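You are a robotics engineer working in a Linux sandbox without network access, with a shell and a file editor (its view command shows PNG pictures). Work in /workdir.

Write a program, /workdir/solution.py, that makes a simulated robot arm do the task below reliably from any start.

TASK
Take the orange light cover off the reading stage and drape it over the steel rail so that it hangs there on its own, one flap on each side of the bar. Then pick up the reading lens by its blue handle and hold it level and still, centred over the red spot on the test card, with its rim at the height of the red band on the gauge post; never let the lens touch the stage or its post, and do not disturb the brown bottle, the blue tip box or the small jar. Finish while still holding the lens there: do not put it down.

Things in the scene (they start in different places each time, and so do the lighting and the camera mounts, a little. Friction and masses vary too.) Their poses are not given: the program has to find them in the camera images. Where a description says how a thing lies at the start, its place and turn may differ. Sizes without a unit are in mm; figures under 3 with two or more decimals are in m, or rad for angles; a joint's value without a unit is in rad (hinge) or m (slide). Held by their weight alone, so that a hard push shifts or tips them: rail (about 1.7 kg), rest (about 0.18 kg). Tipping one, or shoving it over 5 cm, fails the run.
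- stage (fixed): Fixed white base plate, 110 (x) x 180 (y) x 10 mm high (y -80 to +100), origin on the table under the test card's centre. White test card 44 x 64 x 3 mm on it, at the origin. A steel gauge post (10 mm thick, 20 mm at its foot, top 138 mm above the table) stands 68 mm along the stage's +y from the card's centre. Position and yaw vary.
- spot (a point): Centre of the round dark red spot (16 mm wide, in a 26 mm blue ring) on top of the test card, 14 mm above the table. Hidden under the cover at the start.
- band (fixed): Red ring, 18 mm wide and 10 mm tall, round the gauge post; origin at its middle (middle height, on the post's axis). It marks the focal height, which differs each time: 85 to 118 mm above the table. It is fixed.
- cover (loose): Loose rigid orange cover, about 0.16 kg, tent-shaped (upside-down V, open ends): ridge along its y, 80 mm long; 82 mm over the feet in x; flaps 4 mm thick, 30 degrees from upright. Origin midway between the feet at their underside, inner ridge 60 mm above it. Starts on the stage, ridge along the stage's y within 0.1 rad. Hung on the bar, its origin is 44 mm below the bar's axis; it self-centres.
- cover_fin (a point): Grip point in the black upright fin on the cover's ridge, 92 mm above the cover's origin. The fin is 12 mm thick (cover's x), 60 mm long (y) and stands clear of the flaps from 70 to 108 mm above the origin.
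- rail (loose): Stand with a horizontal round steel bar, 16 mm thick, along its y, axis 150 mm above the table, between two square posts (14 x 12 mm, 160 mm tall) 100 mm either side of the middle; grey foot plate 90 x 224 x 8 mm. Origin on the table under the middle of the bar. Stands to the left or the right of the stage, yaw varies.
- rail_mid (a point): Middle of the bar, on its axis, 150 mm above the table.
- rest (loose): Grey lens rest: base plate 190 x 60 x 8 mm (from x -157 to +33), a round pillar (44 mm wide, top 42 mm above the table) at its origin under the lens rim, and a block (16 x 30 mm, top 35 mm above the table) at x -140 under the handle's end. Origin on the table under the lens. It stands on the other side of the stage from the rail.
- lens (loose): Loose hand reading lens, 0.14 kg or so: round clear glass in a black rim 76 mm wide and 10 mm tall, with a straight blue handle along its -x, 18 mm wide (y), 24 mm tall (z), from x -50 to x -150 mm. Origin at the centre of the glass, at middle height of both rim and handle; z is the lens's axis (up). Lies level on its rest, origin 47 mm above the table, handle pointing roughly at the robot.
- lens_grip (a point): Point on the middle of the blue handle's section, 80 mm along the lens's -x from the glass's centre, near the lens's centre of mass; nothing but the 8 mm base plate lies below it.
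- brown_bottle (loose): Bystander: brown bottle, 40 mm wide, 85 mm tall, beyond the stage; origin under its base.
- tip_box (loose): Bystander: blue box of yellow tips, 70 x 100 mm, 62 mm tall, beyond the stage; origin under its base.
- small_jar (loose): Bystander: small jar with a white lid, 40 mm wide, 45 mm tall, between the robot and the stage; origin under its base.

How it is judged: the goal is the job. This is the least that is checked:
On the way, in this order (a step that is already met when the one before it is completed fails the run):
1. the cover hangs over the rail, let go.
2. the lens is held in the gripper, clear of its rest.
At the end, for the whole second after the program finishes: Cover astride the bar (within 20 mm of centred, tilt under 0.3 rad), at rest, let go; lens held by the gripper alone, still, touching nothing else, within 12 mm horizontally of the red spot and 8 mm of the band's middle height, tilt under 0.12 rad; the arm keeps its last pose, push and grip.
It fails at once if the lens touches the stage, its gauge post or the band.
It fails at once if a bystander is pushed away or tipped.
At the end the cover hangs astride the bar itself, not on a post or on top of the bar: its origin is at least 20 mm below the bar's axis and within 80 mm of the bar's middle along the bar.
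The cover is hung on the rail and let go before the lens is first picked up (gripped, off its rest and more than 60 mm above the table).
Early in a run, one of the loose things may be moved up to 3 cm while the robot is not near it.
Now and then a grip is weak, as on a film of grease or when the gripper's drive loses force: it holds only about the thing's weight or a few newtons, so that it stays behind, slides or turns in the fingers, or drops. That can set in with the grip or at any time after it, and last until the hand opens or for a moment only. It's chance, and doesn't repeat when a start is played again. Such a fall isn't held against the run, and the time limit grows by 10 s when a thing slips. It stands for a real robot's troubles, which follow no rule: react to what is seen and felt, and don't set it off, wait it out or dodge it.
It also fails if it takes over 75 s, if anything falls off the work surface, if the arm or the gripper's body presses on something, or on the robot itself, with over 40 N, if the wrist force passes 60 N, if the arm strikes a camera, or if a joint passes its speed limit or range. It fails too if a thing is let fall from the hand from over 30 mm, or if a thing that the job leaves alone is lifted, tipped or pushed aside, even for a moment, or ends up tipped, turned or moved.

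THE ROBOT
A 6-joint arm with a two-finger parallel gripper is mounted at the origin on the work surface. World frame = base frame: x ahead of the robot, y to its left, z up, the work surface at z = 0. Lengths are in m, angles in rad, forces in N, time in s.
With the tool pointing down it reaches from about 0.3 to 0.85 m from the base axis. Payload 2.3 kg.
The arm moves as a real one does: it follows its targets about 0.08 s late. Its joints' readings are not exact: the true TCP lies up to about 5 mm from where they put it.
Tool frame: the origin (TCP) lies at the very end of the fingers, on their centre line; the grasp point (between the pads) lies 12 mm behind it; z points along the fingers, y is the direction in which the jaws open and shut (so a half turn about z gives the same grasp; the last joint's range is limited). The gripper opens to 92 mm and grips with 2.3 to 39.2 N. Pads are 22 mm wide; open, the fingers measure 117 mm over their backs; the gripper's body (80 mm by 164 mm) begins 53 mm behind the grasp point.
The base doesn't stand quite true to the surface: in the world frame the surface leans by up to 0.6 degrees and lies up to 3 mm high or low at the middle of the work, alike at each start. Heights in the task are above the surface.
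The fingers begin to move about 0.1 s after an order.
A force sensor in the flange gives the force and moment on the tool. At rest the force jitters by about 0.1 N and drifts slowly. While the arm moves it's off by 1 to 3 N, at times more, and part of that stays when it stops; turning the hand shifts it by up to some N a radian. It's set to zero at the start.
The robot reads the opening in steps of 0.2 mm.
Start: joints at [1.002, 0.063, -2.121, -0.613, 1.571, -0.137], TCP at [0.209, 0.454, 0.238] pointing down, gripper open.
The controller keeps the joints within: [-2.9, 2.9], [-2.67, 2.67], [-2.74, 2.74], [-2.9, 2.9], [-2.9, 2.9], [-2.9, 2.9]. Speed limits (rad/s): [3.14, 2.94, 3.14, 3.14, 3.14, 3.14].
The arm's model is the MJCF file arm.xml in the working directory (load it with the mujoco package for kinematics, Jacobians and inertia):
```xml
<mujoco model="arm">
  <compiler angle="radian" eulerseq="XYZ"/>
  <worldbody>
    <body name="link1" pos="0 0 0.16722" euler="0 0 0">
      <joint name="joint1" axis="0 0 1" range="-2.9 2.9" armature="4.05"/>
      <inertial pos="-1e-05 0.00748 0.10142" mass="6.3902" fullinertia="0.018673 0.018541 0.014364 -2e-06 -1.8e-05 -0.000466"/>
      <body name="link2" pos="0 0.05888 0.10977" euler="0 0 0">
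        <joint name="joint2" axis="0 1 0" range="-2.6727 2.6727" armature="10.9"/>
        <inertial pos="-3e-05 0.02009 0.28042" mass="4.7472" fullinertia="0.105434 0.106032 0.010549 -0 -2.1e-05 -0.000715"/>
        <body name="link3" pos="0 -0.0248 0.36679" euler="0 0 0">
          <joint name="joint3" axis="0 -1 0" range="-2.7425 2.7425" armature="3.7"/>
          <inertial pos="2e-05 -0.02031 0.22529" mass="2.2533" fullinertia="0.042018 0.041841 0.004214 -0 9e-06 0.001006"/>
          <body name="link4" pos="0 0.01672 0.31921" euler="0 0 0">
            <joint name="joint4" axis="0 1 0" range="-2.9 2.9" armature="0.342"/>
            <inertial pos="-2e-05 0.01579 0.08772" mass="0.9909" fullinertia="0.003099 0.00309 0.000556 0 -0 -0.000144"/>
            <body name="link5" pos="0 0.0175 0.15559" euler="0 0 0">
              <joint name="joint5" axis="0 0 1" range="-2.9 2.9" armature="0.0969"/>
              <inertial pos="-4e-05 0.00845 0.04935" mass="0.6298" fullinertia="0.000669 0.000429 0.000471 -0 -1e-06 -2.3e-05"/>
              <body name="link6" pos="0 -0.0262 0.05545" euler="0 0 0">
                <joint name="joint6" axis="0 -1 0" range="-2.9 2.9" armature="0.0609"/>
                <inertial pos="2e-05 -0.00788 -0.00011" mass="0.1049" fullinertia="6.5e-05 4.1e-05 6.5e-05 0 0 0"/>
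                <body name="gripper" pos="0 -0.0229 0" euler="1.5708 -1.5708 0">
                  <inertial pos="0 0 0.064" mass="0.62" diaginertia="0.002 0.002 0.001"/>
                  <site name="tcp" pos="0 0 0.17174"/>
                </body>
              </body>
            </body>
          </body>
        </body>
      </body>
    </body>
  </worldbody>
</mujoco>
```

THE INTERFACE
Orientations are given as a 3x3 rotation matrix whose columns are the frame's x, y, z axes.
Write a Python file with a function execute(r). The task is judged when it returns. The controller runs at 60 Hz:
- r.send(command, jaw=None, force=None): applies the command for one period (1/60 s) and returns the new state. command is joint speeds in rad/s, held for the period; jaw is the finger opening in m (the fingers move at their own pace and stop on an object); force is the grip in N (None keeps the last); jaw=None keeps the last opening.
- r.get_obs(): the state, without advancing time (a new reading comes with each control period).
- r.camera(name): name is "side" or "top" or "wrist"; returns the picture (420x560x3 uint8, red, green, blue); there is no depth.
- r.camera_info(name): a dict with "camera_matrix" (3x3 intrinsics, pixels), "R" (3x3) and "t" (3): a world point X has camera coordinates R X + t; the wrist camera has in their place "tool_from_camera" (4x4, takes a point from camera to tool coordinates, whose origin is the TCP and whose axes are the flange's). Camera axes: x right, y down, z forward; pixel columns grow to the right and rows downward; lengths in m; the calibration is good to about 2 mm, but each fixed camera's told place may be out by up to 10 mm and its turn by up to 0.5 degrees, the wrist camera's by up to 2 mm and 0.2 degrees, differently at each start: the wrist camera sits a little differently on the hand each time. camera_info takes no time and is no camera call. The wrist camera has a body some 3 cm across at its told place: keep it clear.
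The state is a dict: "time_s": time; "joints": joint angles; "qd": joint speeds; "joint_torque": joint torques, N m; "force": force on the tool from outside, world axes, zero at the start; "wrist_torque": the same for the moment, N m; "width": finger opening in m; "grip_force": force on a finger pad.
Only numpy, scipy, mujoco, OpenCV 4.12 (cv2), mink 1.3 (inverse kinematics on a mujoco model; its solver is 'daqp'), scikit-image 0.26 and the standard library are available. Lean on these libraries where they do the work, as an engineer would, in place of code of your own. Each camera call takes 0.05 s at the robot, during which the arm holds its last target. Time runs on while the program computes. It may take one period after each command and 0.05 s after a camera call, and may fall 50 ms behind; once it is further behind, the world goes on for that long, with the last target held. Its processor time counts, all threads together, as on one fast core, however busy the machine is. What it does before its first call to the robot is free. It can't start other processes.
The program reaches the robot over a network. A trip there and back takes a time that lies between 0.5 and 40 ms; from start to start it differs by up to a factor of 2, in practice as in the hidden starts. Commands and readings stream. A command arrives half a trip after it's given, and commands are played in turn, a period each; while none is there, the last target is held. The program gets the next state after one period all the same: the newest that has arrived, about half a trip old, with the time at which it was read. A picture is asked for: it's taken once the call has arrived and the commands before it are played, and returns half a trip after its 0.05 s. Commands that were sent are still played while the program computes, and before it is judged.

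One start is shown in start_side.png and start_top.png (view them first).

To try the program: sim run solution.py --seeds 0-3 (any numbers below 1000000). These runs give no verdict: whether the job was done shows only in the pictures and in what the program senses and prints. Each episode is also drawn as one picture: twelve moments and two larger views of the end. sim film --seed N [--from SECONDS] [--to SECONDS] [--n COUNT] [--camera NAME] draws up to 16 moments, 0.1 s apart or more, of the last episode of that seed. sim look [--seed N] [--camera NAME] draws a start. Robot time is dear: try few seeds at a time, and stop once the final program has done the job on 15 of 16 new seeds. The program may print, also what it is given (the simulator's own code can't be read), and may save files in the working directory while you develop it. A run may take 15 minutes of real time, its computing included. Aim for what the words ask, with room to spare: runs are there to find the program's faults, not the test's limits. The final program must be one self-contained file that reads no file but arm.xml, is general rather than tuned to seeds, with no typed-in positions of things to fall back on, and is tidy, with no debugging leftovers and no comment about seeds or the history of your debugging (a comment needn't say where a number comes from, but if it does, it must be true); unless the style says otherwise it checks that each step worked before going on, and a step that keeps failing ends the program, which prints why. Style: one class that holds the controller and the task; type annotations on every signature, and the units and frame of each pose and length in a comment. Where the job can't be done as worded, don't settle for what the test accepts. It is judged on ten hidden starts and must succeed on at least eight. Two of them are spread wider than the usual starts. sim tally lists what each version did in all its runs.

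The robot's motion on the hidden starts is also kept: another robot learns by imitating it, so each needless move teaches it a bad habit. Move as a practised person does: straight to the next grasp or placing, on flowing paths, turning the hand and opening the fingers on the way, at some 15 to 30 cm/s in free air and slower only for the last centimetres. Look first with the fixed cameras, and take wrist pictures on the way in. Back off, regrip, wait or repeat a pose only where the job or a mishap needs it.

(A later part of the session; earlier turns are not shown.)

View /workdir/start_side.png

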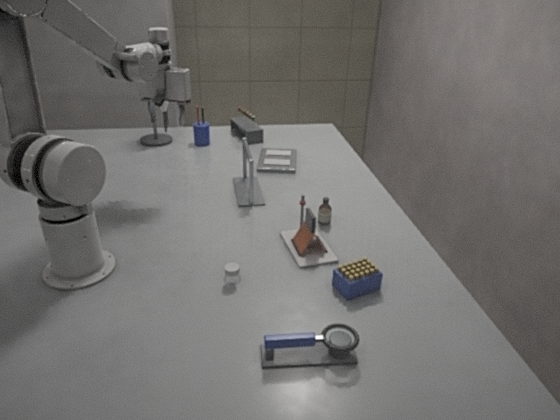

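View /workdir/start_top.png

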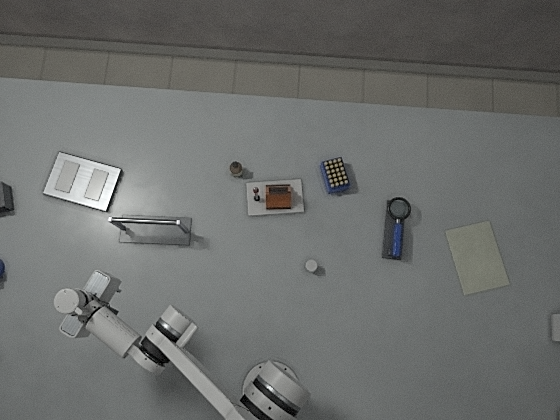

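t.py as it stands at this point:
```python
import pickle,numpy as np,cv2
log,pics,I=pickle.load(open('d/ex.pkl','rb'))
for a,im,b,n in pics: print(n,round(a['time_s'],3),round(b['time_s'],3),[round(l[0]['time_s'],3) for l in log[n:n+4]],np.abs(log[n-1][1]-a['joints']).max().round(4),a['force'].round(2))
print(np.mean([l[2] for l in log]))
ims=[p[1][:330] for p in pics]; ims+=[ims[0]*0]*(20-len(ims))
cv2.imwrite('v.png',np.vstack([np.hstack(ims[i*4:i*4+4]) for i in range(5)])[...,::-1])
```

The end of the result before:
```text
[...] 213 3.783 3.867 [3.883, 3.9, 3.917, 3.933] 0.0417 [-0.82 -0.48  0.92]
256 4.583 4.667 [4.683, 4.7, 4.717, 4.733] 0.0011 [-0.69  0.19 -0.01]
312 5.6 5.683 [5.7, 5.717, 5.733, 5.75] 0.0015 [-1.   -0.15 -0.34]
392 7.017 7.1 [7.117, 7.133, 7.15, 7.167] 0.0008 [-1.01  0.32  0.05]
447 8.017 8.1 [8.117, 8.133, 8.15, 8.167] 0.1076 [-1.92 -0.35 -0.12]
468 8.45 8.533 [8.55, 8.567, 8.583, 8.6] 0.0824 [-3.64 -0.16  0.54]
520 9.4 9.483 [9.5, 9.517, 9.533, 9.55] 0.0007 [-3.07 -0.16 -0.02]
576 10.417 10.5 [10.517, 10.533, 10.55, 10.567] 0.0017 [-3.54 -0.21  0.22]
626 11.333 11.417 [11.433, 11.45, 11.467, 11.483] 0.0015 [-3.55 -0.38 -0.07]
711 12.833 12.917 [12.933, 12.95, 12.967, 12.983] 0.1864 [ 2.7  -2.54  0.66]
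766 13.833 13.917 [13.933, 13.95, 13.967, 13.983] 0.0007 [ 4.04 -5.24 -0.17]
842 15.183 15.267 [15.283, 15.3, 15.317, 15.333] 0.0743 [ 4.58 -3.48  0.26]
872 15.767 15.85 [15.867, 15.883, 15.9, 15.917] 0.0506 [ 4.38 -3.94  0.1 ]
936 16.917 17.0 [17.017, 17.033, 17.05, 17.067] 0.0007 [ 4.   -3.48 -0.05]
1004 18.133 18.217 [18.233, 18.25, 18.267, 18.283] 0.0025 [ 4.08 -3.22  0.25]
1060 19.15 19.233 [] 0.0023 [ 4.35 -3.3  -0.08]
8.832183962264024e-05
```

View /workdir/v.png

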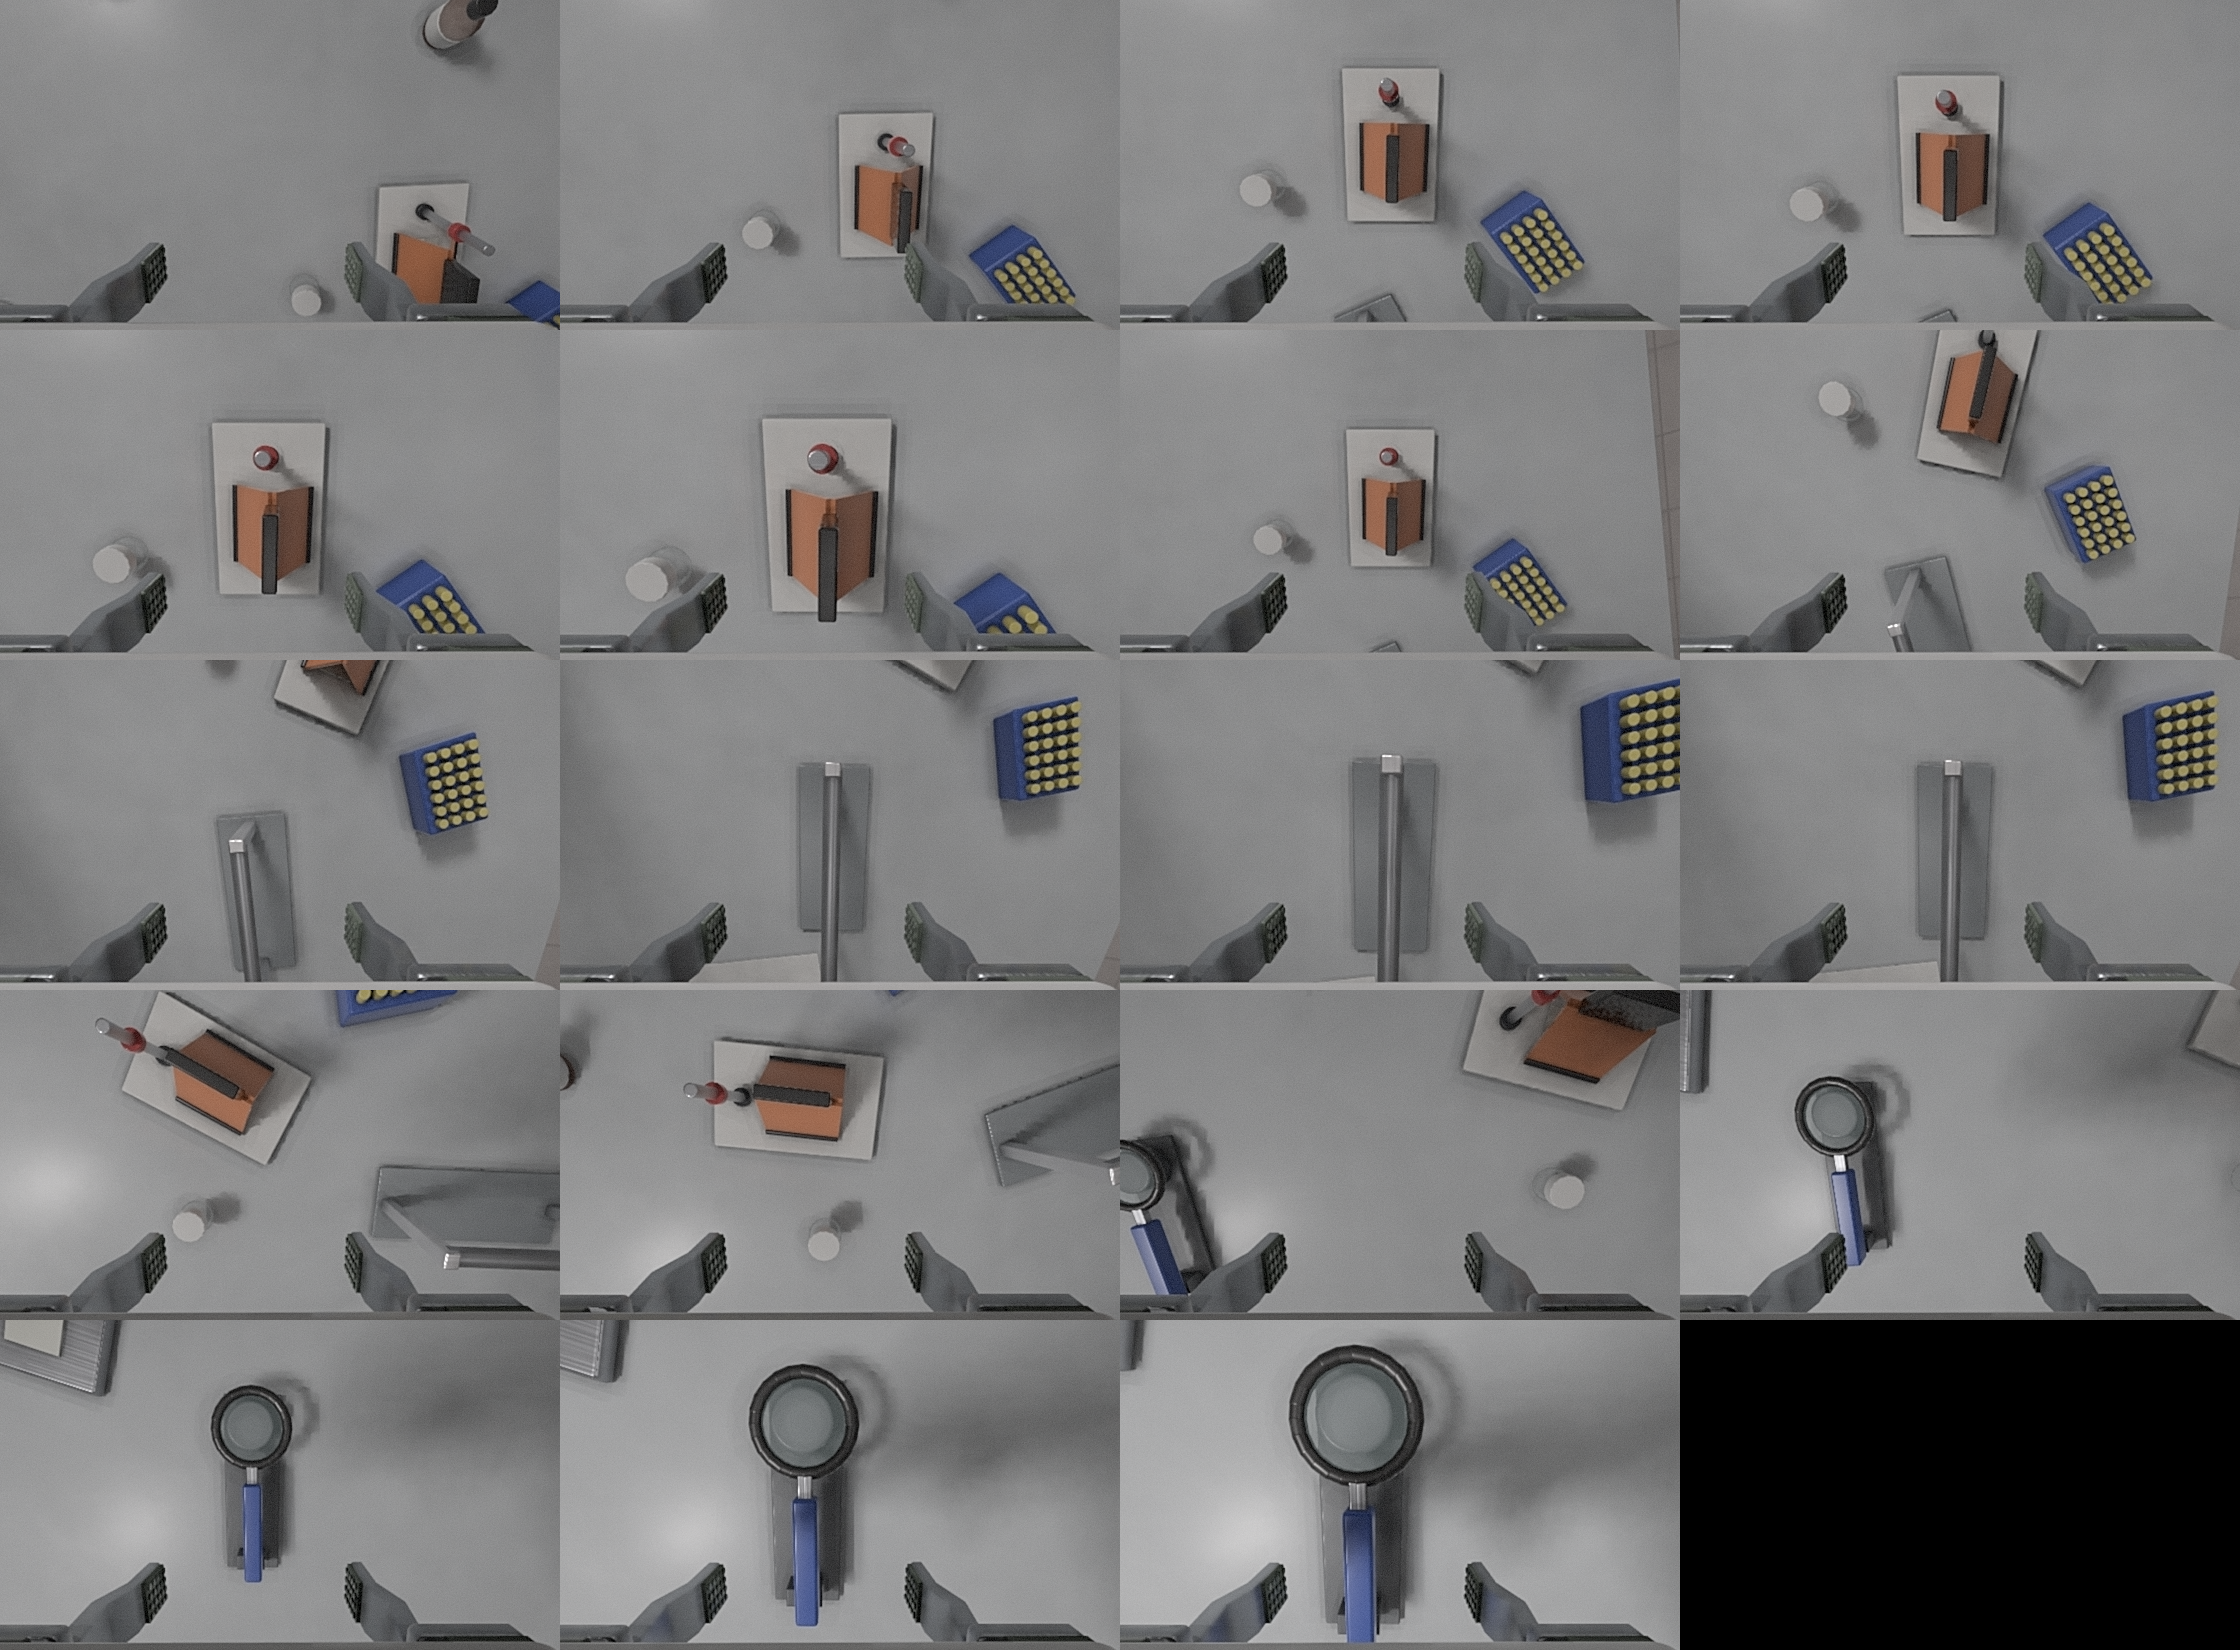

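```bash
cd /workdir; cat > t.py <<'E'
import pickle,numpy as np,cv2
log,pics,I=pickle.load(open('d/ex.pkl','rb'))
def z(i,x,y): return cv2.resize(pics[i][1][y:y+220,x:x+200],None,fx=3.3,fy=3.3,interpolation=cv2.INTER_CUBIC)
cv2.imwrite('v.png',np.vstack([np.hstack([z(5,170,80),z(0,360,120),z(13,115,10)]),np.hstack([z(18,140,10),z(10,170,80),z(12,80,0)])])[...,::-1])
E
python t.py
```

View /workdir/v.png

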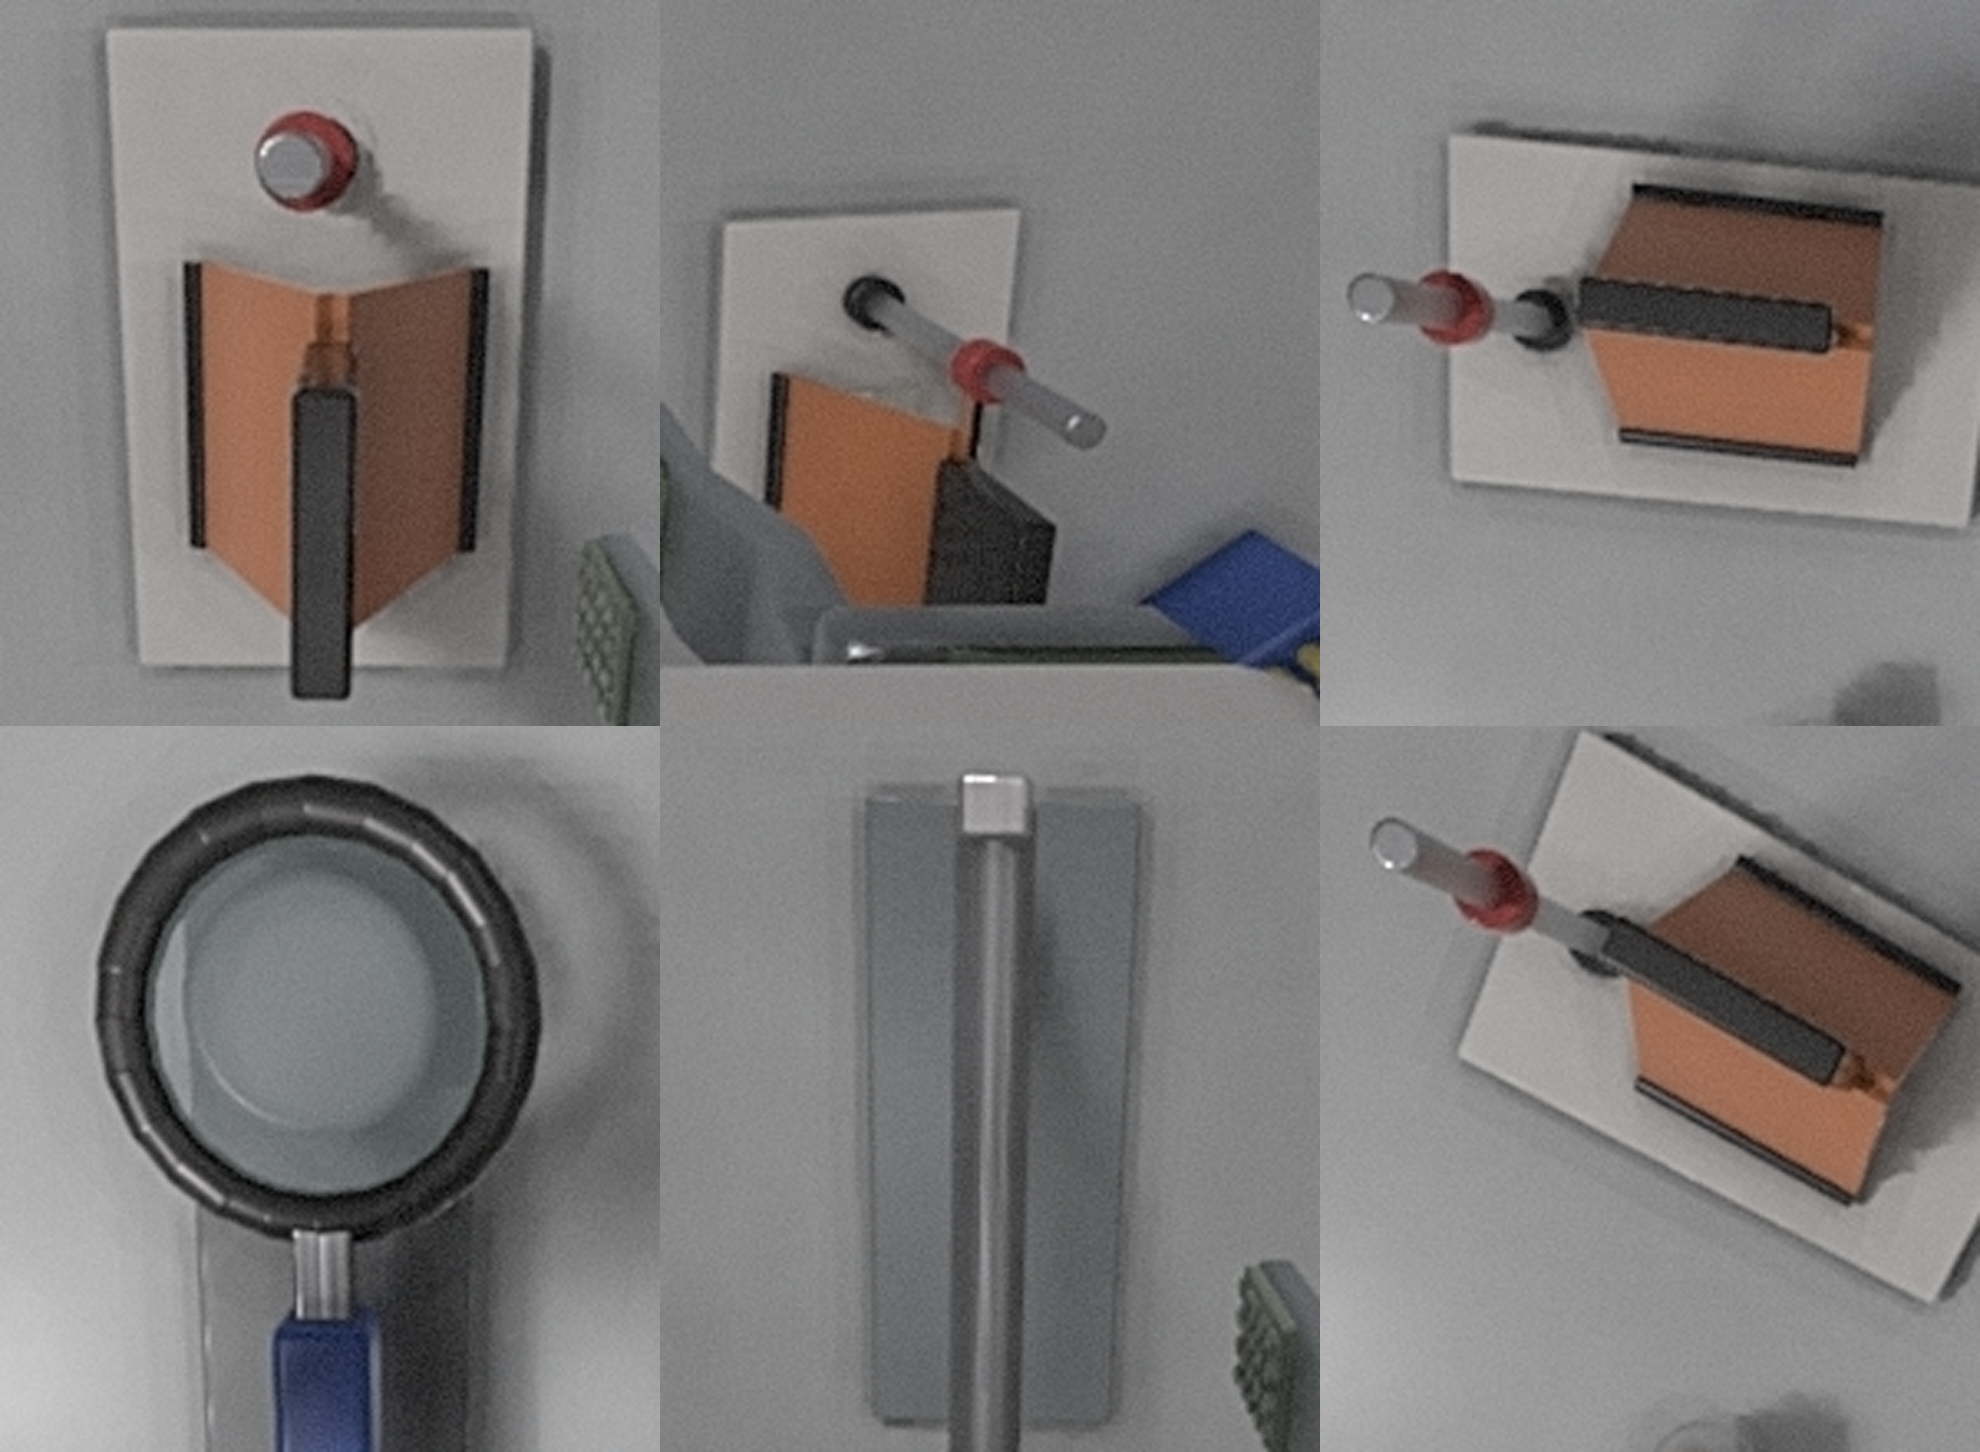

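```bash
cd /workdir; cat > vis.py <<'E'
from __future__ import annotations

from collections import namedtuple
from itertools import product
from typing import Any, Callable, Sequence

import cv2
import mink
import mujoco
import numpy as np
from scipy.spatial.transform import Rotation

cv2.setNumThreads(1)

Array = np.ndarray
Pose = np.ndarray  # 4x4, m; takes points from a thing's own frame to the world unless said otherwise

# A picture: float RGB (NaN where the hand is in the way), intrinsics (px), camera-from-world (m).
View = namedtuple("View", "image matrix from_world")
# A convex piece of a thing: its corners (m, the thing's frame), the RGB weights by which it stands
# out from what is round it (None: it only hides other pieces), and whether it is see-through.
Part = namedtuple("Part", "points tint clear", defaults=(None, False))
# A fitted thing: its pose, the share of its visible outline that lies on an edge of the picture,
# the number of outline samples on an edge, and the standard deviations of the pose's six freedoms.
Fit = namedtuple("Fit", "pose share count sigma")


def pose_of(position: Sequence[float], yaw: float = 0.0, pitch: float = 0.0) -> Pose:
    """Pose at `position` (m), turned by `yaw` about z and then `pitch` about its own y (rad)."""
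    pose = np.eye(4)
    pose[:3, :3] = Rotation.from_euler("ZY", [yaw, pitch]).as_matrix()
    pose[:3, 3] = position
    return pose


def yaw_of(pose: Pose) -> float:
    """Heading (rad) of a pose's x axis about z."""
    return float(np.arctan2(pose[1, 0], pose[0, 0]))


def tilt_of(pose: Pose) -> float:
    """Angle (rad) between a pose's z axis and the upright."""
    return float(np.arccos(np.clip(pose[2, 2], -1.0, 1.0)))


def moved(pose: Pose, points: Array) -> Array:
    """`points` (m) taken through `pose`."""
    return np.asarray(points) @ pose[:3, :3].T + pose[:3, 3]


def box(xs: Sequence[float], ys: Sequence[float], zs: Sequence[float]) -> Array:
    """Corners (m) of a box whose limits are given in mm."""
    return np.array(list(product(xs, ys, zs))) / 1000


def rings(circles: Sequence[tuple[float, float]], y: float = 0.0) -> Array:
    """Points (m) on level circles, each (radius, height) in mm, round the upright through (0, y)."""
    turn = np.linspace(0, 2 * np.pi, 32, endpoint=False)
    return np.array([(r * np.cos(a), y + r * np.sin(a), z) for r, z in circles for a in turn]) / 1000


def prism(section: Sequence[tuple[float, float]], half: float) -> Array:
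    """Corners (m) of a prism along y from its (x, z) section and half its length, in mm."""
    return np.array([(x, y, z) for x, z in section for y in (-half, half)]) / 1000


# RGB weights, scaled so that a clear edge is a step of about 1.
ORANGE = (1 / 35, 0.0, -1 / 35)
BLUE = (-1 / 25, 0.0, 1 / 25)
RED = (1 / 30, -1 / 30, 0.0)
BLACK = (-1 / 30, 0.0, 0.0)
GLASS = (1 / 30, 0.0, 0.0)
WHITE = (1 / 25, 1 / 25, 0.0)
GREY = (-1 / 16, -1 / 16, 0.0)
STEEL = (1 / 30, 1 / 30, 0.0)

# The things, in their own frames. Pieces are listed top down: each hides those that follow.
COVER = (
    Part(box((-6, 6), (-30, 30), (68, 108)), BLACK),
    *(Part(prism([(s * 35.5, 6), (s * 32, 4.5), (0, 60), (s * 2.5, 64)], 40), ORANGE) for s in (-1, 1)),
    *(Part(box((s * 35.5, s * 41), (-40, 40), (0, 6)), BLACK) for s in (-1, 1)),
)
LENS = (
    Part(box((-150, -50), (-8.7, 8.7), (-11.7, 11.7)), BLUE),
    Part(box((-50, -35), (-5, 5), (-4, 4))),
    Part(rings([(28, 0)]), GLASS, True),
    Part(rings([(33 + 5 * np.cos(a), 5 * np.sin(a)) for a in np.linspace(-1.2, 1.2, 7)]), BLACK),
)
RAIL = (
    *(Part(box((-7, 7), (y - 6, y + 6), (160,)), STEEL) for y in (-100, 100)),
    Part(prism([(8 * np.cos(a), 150 + 8 * np.sin(a)) for a in np.arange(16) * np.pi / 8], 94), GREY),
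    *(Part(box((-7, 7), (y - 6, y + 6), (8, 160))) for y in (-100, 100)),
    Part(box((-45, 45), (-112, 112), (0, 8)), GREY),
)
POST = Part(rings([(6, 18), (6, 138)], 68))
PLATE = Part(box((-55, 55), (-80, 100), (10,)), WHITE)
STAGE = (POST, PLATE)
BARE_STAGE = (POST, Part(rings([(8, 14)]), RED, True), Part(rings([(13, 14)]), BLUE), PLATE)
BAND = (Part(rings([(9, -5), (9, 5)]), RED),)


def project(view: View, pose: Pose, points: Array) -> Array:
    """Pixels of `points` (m, in the frame whose world pose is `pose`)."""
    rays = moved(view.from_world @ pose, points) @ view.matrix.T
    return rays[:, :2] / np.maximum(rays[:, 2:], 0.01)


def back_project(view: View, pixel: Sequence[float], height: float) -> Array:
    """The world point (m) at `height` (m) that shows at `pixel`."""
    camera = np.linalg.inv(view.from_world)
    ray = camera[:3, :3] @ np.linalg.solve(view.matrix, [*pixel, 1.0])
    return camera[:3, 3] + ray * (height - camera[2, 3]) / ray[2]


def without(view: View, model: Sequence[Part], pose: Pose) -> View:
    """The view with everything blanked that `model` at `pose` hides."""
    mask = np.zeros(view.image.shape[:2], np.uint8)
    for part in reversed(model):
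        corners = np.clip(project(view, pose, part.points), -3000, 3000).round().astype(np.int32)
        cv2.fillConvexPoly(mask, cv2.convexHull(corners), int(not part.clear))
    image = view.image.copy()
    image[cv2.dilate(mask, np.ones((5, 5), np.uint8)) > 0] = np.nan
    return view._replace(image=image)


def outline(view: View, model: Sequence[Part], pose: Pose, spacing: float) -> tuple[Array, Array, Array]:
    """Samples, `spacing` px apart, on the visible outlines of a thing's pieces.

    Returns their places (m, the thing's frame), outward normals (image) and tints.
    """
    hulls = []
    for part in model:
        pixels = project(view, pose, part.points)
        order = cv2.convexHull(pixels.astype(np.float32), returnPoints=False).ravel()
        loop = np.r_[order, order[0]]
        sides = np.diff(pixels[loop], axis=0)
        lengths = np.linalg.norm(sides, axis=1) + 1e-9
        hulls.append((part.points[loop], pixels[order], sides[:, ::-1] * (1, -1) / lengths[:, None], lengths))
    places, normals, tints = [], [], []
    for i, (part, (corners, _, outward, lengths)) in enumerate(zip(model, hulls)):
        if part.tint is None:
            continue
        ends = np.r_[0.0, np.cumsum(lengths)]
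        along = np.linspace(0, ends[-1], int(np.clip(ends[-1] / spacing, 8, 200)), endpoint=False)
        along += along[1] / 2
        side = np.searchsorted(ends, along) - 1
        place = corners[side] + (corners[side + 1] - corners[side]) * ((along - ends[side]) / lengths[side])[:, None]
        pixels = project(view, pose, place)
        seen = np.ones(len(place), bool)
        for j, (other, (_, starts, others_outward, _)) in enumerate(zip(model, hulls)):
            if not other.clear and (j < i or (j > i and other.tint == part.tint == ORANGE)):
                seen &= (pixels @ others_outward.T - (starts * others_outward).sum(1)).max(1) > 1.5
        places.append(place[seen])
        normals.append(outward[side[seen]])
        tints.append(np.tile(part.tint, (seen.sum(), 1)))
    return np.vstack(places), np.vstack(normals), np.vstack(tints)


def sample(image: Array, columns: Array, rows: Array) -> Array:
    """The image at the given pixels; NaN outside it."""
    return cv2.remap(image, columns.astype(np.float32, copy=False), rows.astype(np.float32, copy=False),
                     cv2.INTER_LINEAR, borderValue=(np.nan,) * 3)


def search(view: View, model: Sequence[Part], guess: Pose, reach: float, turn: float) -> Pose:
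    """Best match of a thing within `reach` (m, world x and y) and `turn` (rad, yaw) of `guess`."""
    scale = view.matrix[0, 0] / (view.from_world @ guess)[2, 3]  # px per m
    gap = float(np.clip(0.004 * scale, 1.3, 4.0))  # px; grid step, and how far to look each side of an edge
    size = max(np.linalg.norm(part.points[:, :2], axis=1).max() for part in model)  # m
    steps = np.linspace(-reach, reach, 2 * int(reach * scale / gap / 1.3) + 1)
    shifts = np.array([(x, y, 0.0) for x in steps for y in steps])
    offsets = (shifts @ view.from_world[:3, :3].T @ view.matrix.T).astype(np.float32)
    channels = {part.tint: cv2.transform(view.image, np.float32([part.tint])) for part in model if part.tint}
    best, best_score = guess, -np.inf
    turns = int(np.ceil(turn * size * scale / gap / 2))
    for yaw in np.arange(-turns, turns + 1) * turn / max(turns, 1):
        pose = guess.copy()
        pose[:3, :3] = pose_of((0, 0, 0), yaw)[:3, :3] @ guess[:3, :3]
        places, normals, tints = outline(view, model, pose, 0.012 * scale)
        rays = (moved(view.from_world @ pose, places) @ view.matrix.T).astype(np.float32)
        score = np.zeros(len(shifts), np.float32)
        for tint, channel in channels.items():
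            mine = (tints == tint).all(1)
            if mine.any():
                depth = rays[mine, 2:] + offsets[:, 2]
                u, v = (rays[mine, :1] + offsets[:, 0]) / depth, (rays[mine, 1:2] + offsets[:, 1]) / depth
                du, dv = (gap * normals[mine]).astype(np.float32).T[:, :, None]
                step = sample(channel, u - du, v - dv) - sample(channel, u + du, v + dv)
                score += np.clip(cv2.patchNaNs(step, 0.2), -0.5, 1.0).sum(0)
        if score.max() / len(places) > best_score:
            best_score = score.max() / len(places)
            pose[:3, 3] += shifts[score.argmax()]
            best = pose
    return best


def refine(view: View, model: Sequence[Part], guess: Pose, sigma: Sequence[float], reach: int = 6) -> Fit:
    """Pull a thing's outline on to the picture's edges, looking up to `reach` px for them.

    `sigma` says how far the guess may be out: along (m) and about (rad) the thing's own axes.
    """
    stiffness = np.diag(1 / np.maximum(sigma, 1e-6) ** 2)
    change, pose = np.zeros(6), guess
    for span in (reach, reach, max(reach // 2, 3), 3, 2):
        places, normals, tints = outline(view, model, pose, 4.0 if reach > 3 else 2.0)
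        pixels = project(view, pose, places)
        across = np.arange(-2 * span - 2, 2 * span + 3) / 2
        colours = sample(view.image, pixels[:, :1] + normals[:, :1] * across, pixels[:, 1:] + normals[:, 1:] * across)
        profile = np.einsum("nkc,nc->nk", colours, tints)
        step = profile[:, :-4] - profile[:, 4:]
        visible = np.isfinite(step[:, 2 * span - 2:2 * span + 3]).all(1)
        step = np.nan_to_num(step)
        peak = np.clip((step * np.exp(-0.5 * (across[2:-2] / span) ** 2)).argmax(1), 1, step.shape[1] - 2)
        left, middle, right = (step[np.arange(len(step)), peak + k] for k in (-1, 0, 1))
        miss = across[2 + peak] + np.clip((right - left) / np.maximum(2 * middle - left - right, 1e-6) / 4, -0.5, 0.5)
        weight = visible * np.clip(2 * middle - 0.4, 0, 1) / 9  # neighbouring samples err alike

        to_camera = view.from_world @ pose
        slope = np.c_[normals * view.matrix[0, 0], -((pixels - view.matrix[:2, 2]) * normals).sum(1)]
        slope = slope / moved(to_camera, places)[:, 2:] @ to_camera[:3, :3]
        jacobian = np.c_[slope, np.cross(places, slope)]
        update = np.zeros(6)
        for _ in range(3):
            robust = weight / (1 + ((miss - jacobian @ update) / (span / 3)) ** 2)
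            information = (jacobian.T * robust) @ jacobian + stiffness
            update = np.linalg.solve(information, jacobian.T @ (robust * miss) - stiffness @ change)
        change += update
        shift = pose_of(change[:3])
        shift[:3, :3] = Rotation.from_rotvec(change[3:]).as_matrix()
        pose = guess @ shift
    count = int((visible & (middle > 0.3) & (np.abs(miss - jacobian @ update) < 1.3)).sum())
    return Fit(pose, count / max(visible.sum(), 1), count, np.sqrt(np.diag(np.linalg.inv(information))))
E
cat > dev.py <<'E'
import pickle,time
from vis import *
m=mujoco.MjModel.from_xml_path('arm.xml');d=mujoco.MjData(m)
def fk(q):
    d.qpos[:]=q;mujoco.mj_kinematics(m,d);T=np.eye(4);T[:3,:3]=d.site_xmat[0].reshape(3,3);T[:3,3]=d.site_xpos[0];return T
def wview(im,q,I):
    im=cv2.GaussianBlur(im.astype(np.float32),(0,0),.7); im[305:]=np.nan
    return View(im,I['camera_matrix'],np.linalg.inv(fk(q)@I['tool_from_camera']))
def fview(im,I):
    T=np.eye(4);T[:3,:3]=I['R'];T[:3,3]=I['t'];return View(cv2.GaussianBlur(im.astype(np.float32),(0,0),.7),I['camera_matrix'],T)
def draw(v,items,z=3,size=None):
    im=cv2.resize(np.nan_to_num(v.image).astype(np.uint8),None,fx=z,fy=z,interpolation=cv2.INTER_CUBIC);al=[]
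    for model,p in items:
        uv=project(v,p,outline(v,model,p,4)[0]);al.append(uv)
        for a in uv: cv2.circle(im,tuple(np.clip((a+.5)*z-.5,-1e4,1e4).round().astype(int).tolist()),1,(0,255,0),-1)
    if size:
        c=(al[0].mean(0)*z).astype(int);x=np.clip(c[0]-size//2,0,im.shape[1]-size);y=np.clip(c[1]-size//2,0,im.shape[0]-size);im=im[y:y+size,x:x+size]
    return im
def tile(ims,n,f='v.png'):
    ims=list(ims);ims+=[ims[0]*0]*(-len(ims)%n)
    cv2.imwrite(f,np.vstack([np.hstack(ims[i:i+n]) for i in range(0,len(ims),n)])[...,::-1])
def s(f): return f"{(f.pose[:3,3]*1000).round(1)} yaw {yaw_of(f.pose):.3f} tilt {tilt_of(f.pose):.3f} sh {f.share:.2f} n {f.count} sig {(f.sigma[:3]*1000).round(1)}"
E
cat > t.py <<'E'
from dev import *
log,pics,I=pickle.load(open('d/ex.pkl','rb'))
S=(.02,.02,.02,0,0,.2);ims=[]
for name,model,g,idx in (('stage',STAGE,pose_of((.6,-.05,0),-.3),(2,4,5,6,13)),('cover',COVER,pose_of((.6,-.05,.01),-.3),(2,4,5,6,13)),('rail',RAIL,pose_of((.515,-.346,0),.2),(9,10,11)),('lens',LENS,pose_of((.49,.40,.047),.1),(16,17,18))):
  for i in idx:
    v=wview(pics[i][1],pics[i][0]['joints'],I);t=time.process_time()
    p=search(v,model,g,.045,.2);t1=time.process_time();f=refine(v,model,p,S);t2=time.process_time()
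    print(name,i,s(f),round(t1-t,3),round(t2-t1,3))
    if i in(5,13,9,10,16,18): ims.append(draw(v,[(model,f.pose)],3,600))
tile(ims[2:],3)
E
python t.py
```

View /workdir/v.png

```text
stage 2 [ 6.033e+02 -5.400e+01  2.000e-01] yaw -0.293 tilt 0.000 sh 1.00 n 122 sig [0.4 0.5 1.9] 0.005 0.003
stage 4 [ 6.034e+02 -5.390e+01  1.000e-01] yaw -0.294 tilt 0.000 sh 0.97 n 134 sig [0.4 0.5 1.4] 0.004 0.003
stage 5 [ 6.034e+02 -5.410e+01  2.000e-01] yaw -0.294 tilt 0.000 sh 0.97 n 152 sig [0.3 0.4 1. ] 0.004 0.003
stage 6 [ 6.032e+02 -5.380e+01  3.000e-01] yaw -0.293 tilt 0.000 sh 1.00 n 110 sig [0.5 0.6 2.3] 0.004 0.003
stage 13 [ 6.022e+02 -5.400e+01  5.000e-01] yaw -0.293 tilt 0.000 sh 0.99 n 129 sig [0.4 0.5 1.5] 0.004 0.003
cover 2 [606.6 -54.7  10.1] yaw -0.313 tilt 0.000 sh 0.98 n 135 sig [0.4 0.9 3.8] 0.006 0.005
cover 4 [606.5 -55.3   9.5] yaw -0.313 tilt 0.000 sh 0.96 n 155 sig [0.3 0.9 2.7] 0.005 0.005
cover 5 [606.6 -55.4   9.6] yaw -0.309 tilt 0.000 sh 0.94 n 178 sig [0.3 0.7 1.9] 0.005 0.005
cover 6 [606.4 -55.1   9.4] yaw -0.309 tilt 0.000 sh 0.98 n 121 sig [0.4 1.2 4.7] 0.006 0.005
cover 13 [605.6 -54.7  11. ] yaw -0.307 tilt 0.000 sh 0.89 n 138 sig [0.3 0.7 3. ] 0.005 0.006
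rail 9 [ 526.  -364.4   15.2] yaw 0.156 tilt 0.000 sh 0.79 n 173 sig [0.3 0.7 2.6] 0.01 0.006
rail 10 [ 525.9 -364.     6.9] yaw 0.156 tilt 0.000 sh 0.82 n 191 sig [0.2 0.7 2.4] 0.01 0.006
rail 11 [ 526.1 -364.4   13.3] yaw 0.156 tilt 0.000 sh 0.84 n 188 sig [0.3 0.7 2.8] 0.011 0.006
lens 16 [490.6 409.7  46.5] yaw 0.090 tilt 0.000 sh 0.93 n 157 sig [0.5 0.5 2.4] 0.008 0.004
lens 17 [490.6 409.3  46.6] yaw 0.092 tilt 0.000 sh 0.80 n 176 sig [0.4 0.3 1.4] 0.013 0.005
lens 18 [490.6 409.1  46.8] yaw 0.093 tilt 0.000 sh 0.75 n 185 sig [0.3 0.3 0.9] 0.016 0.005
```

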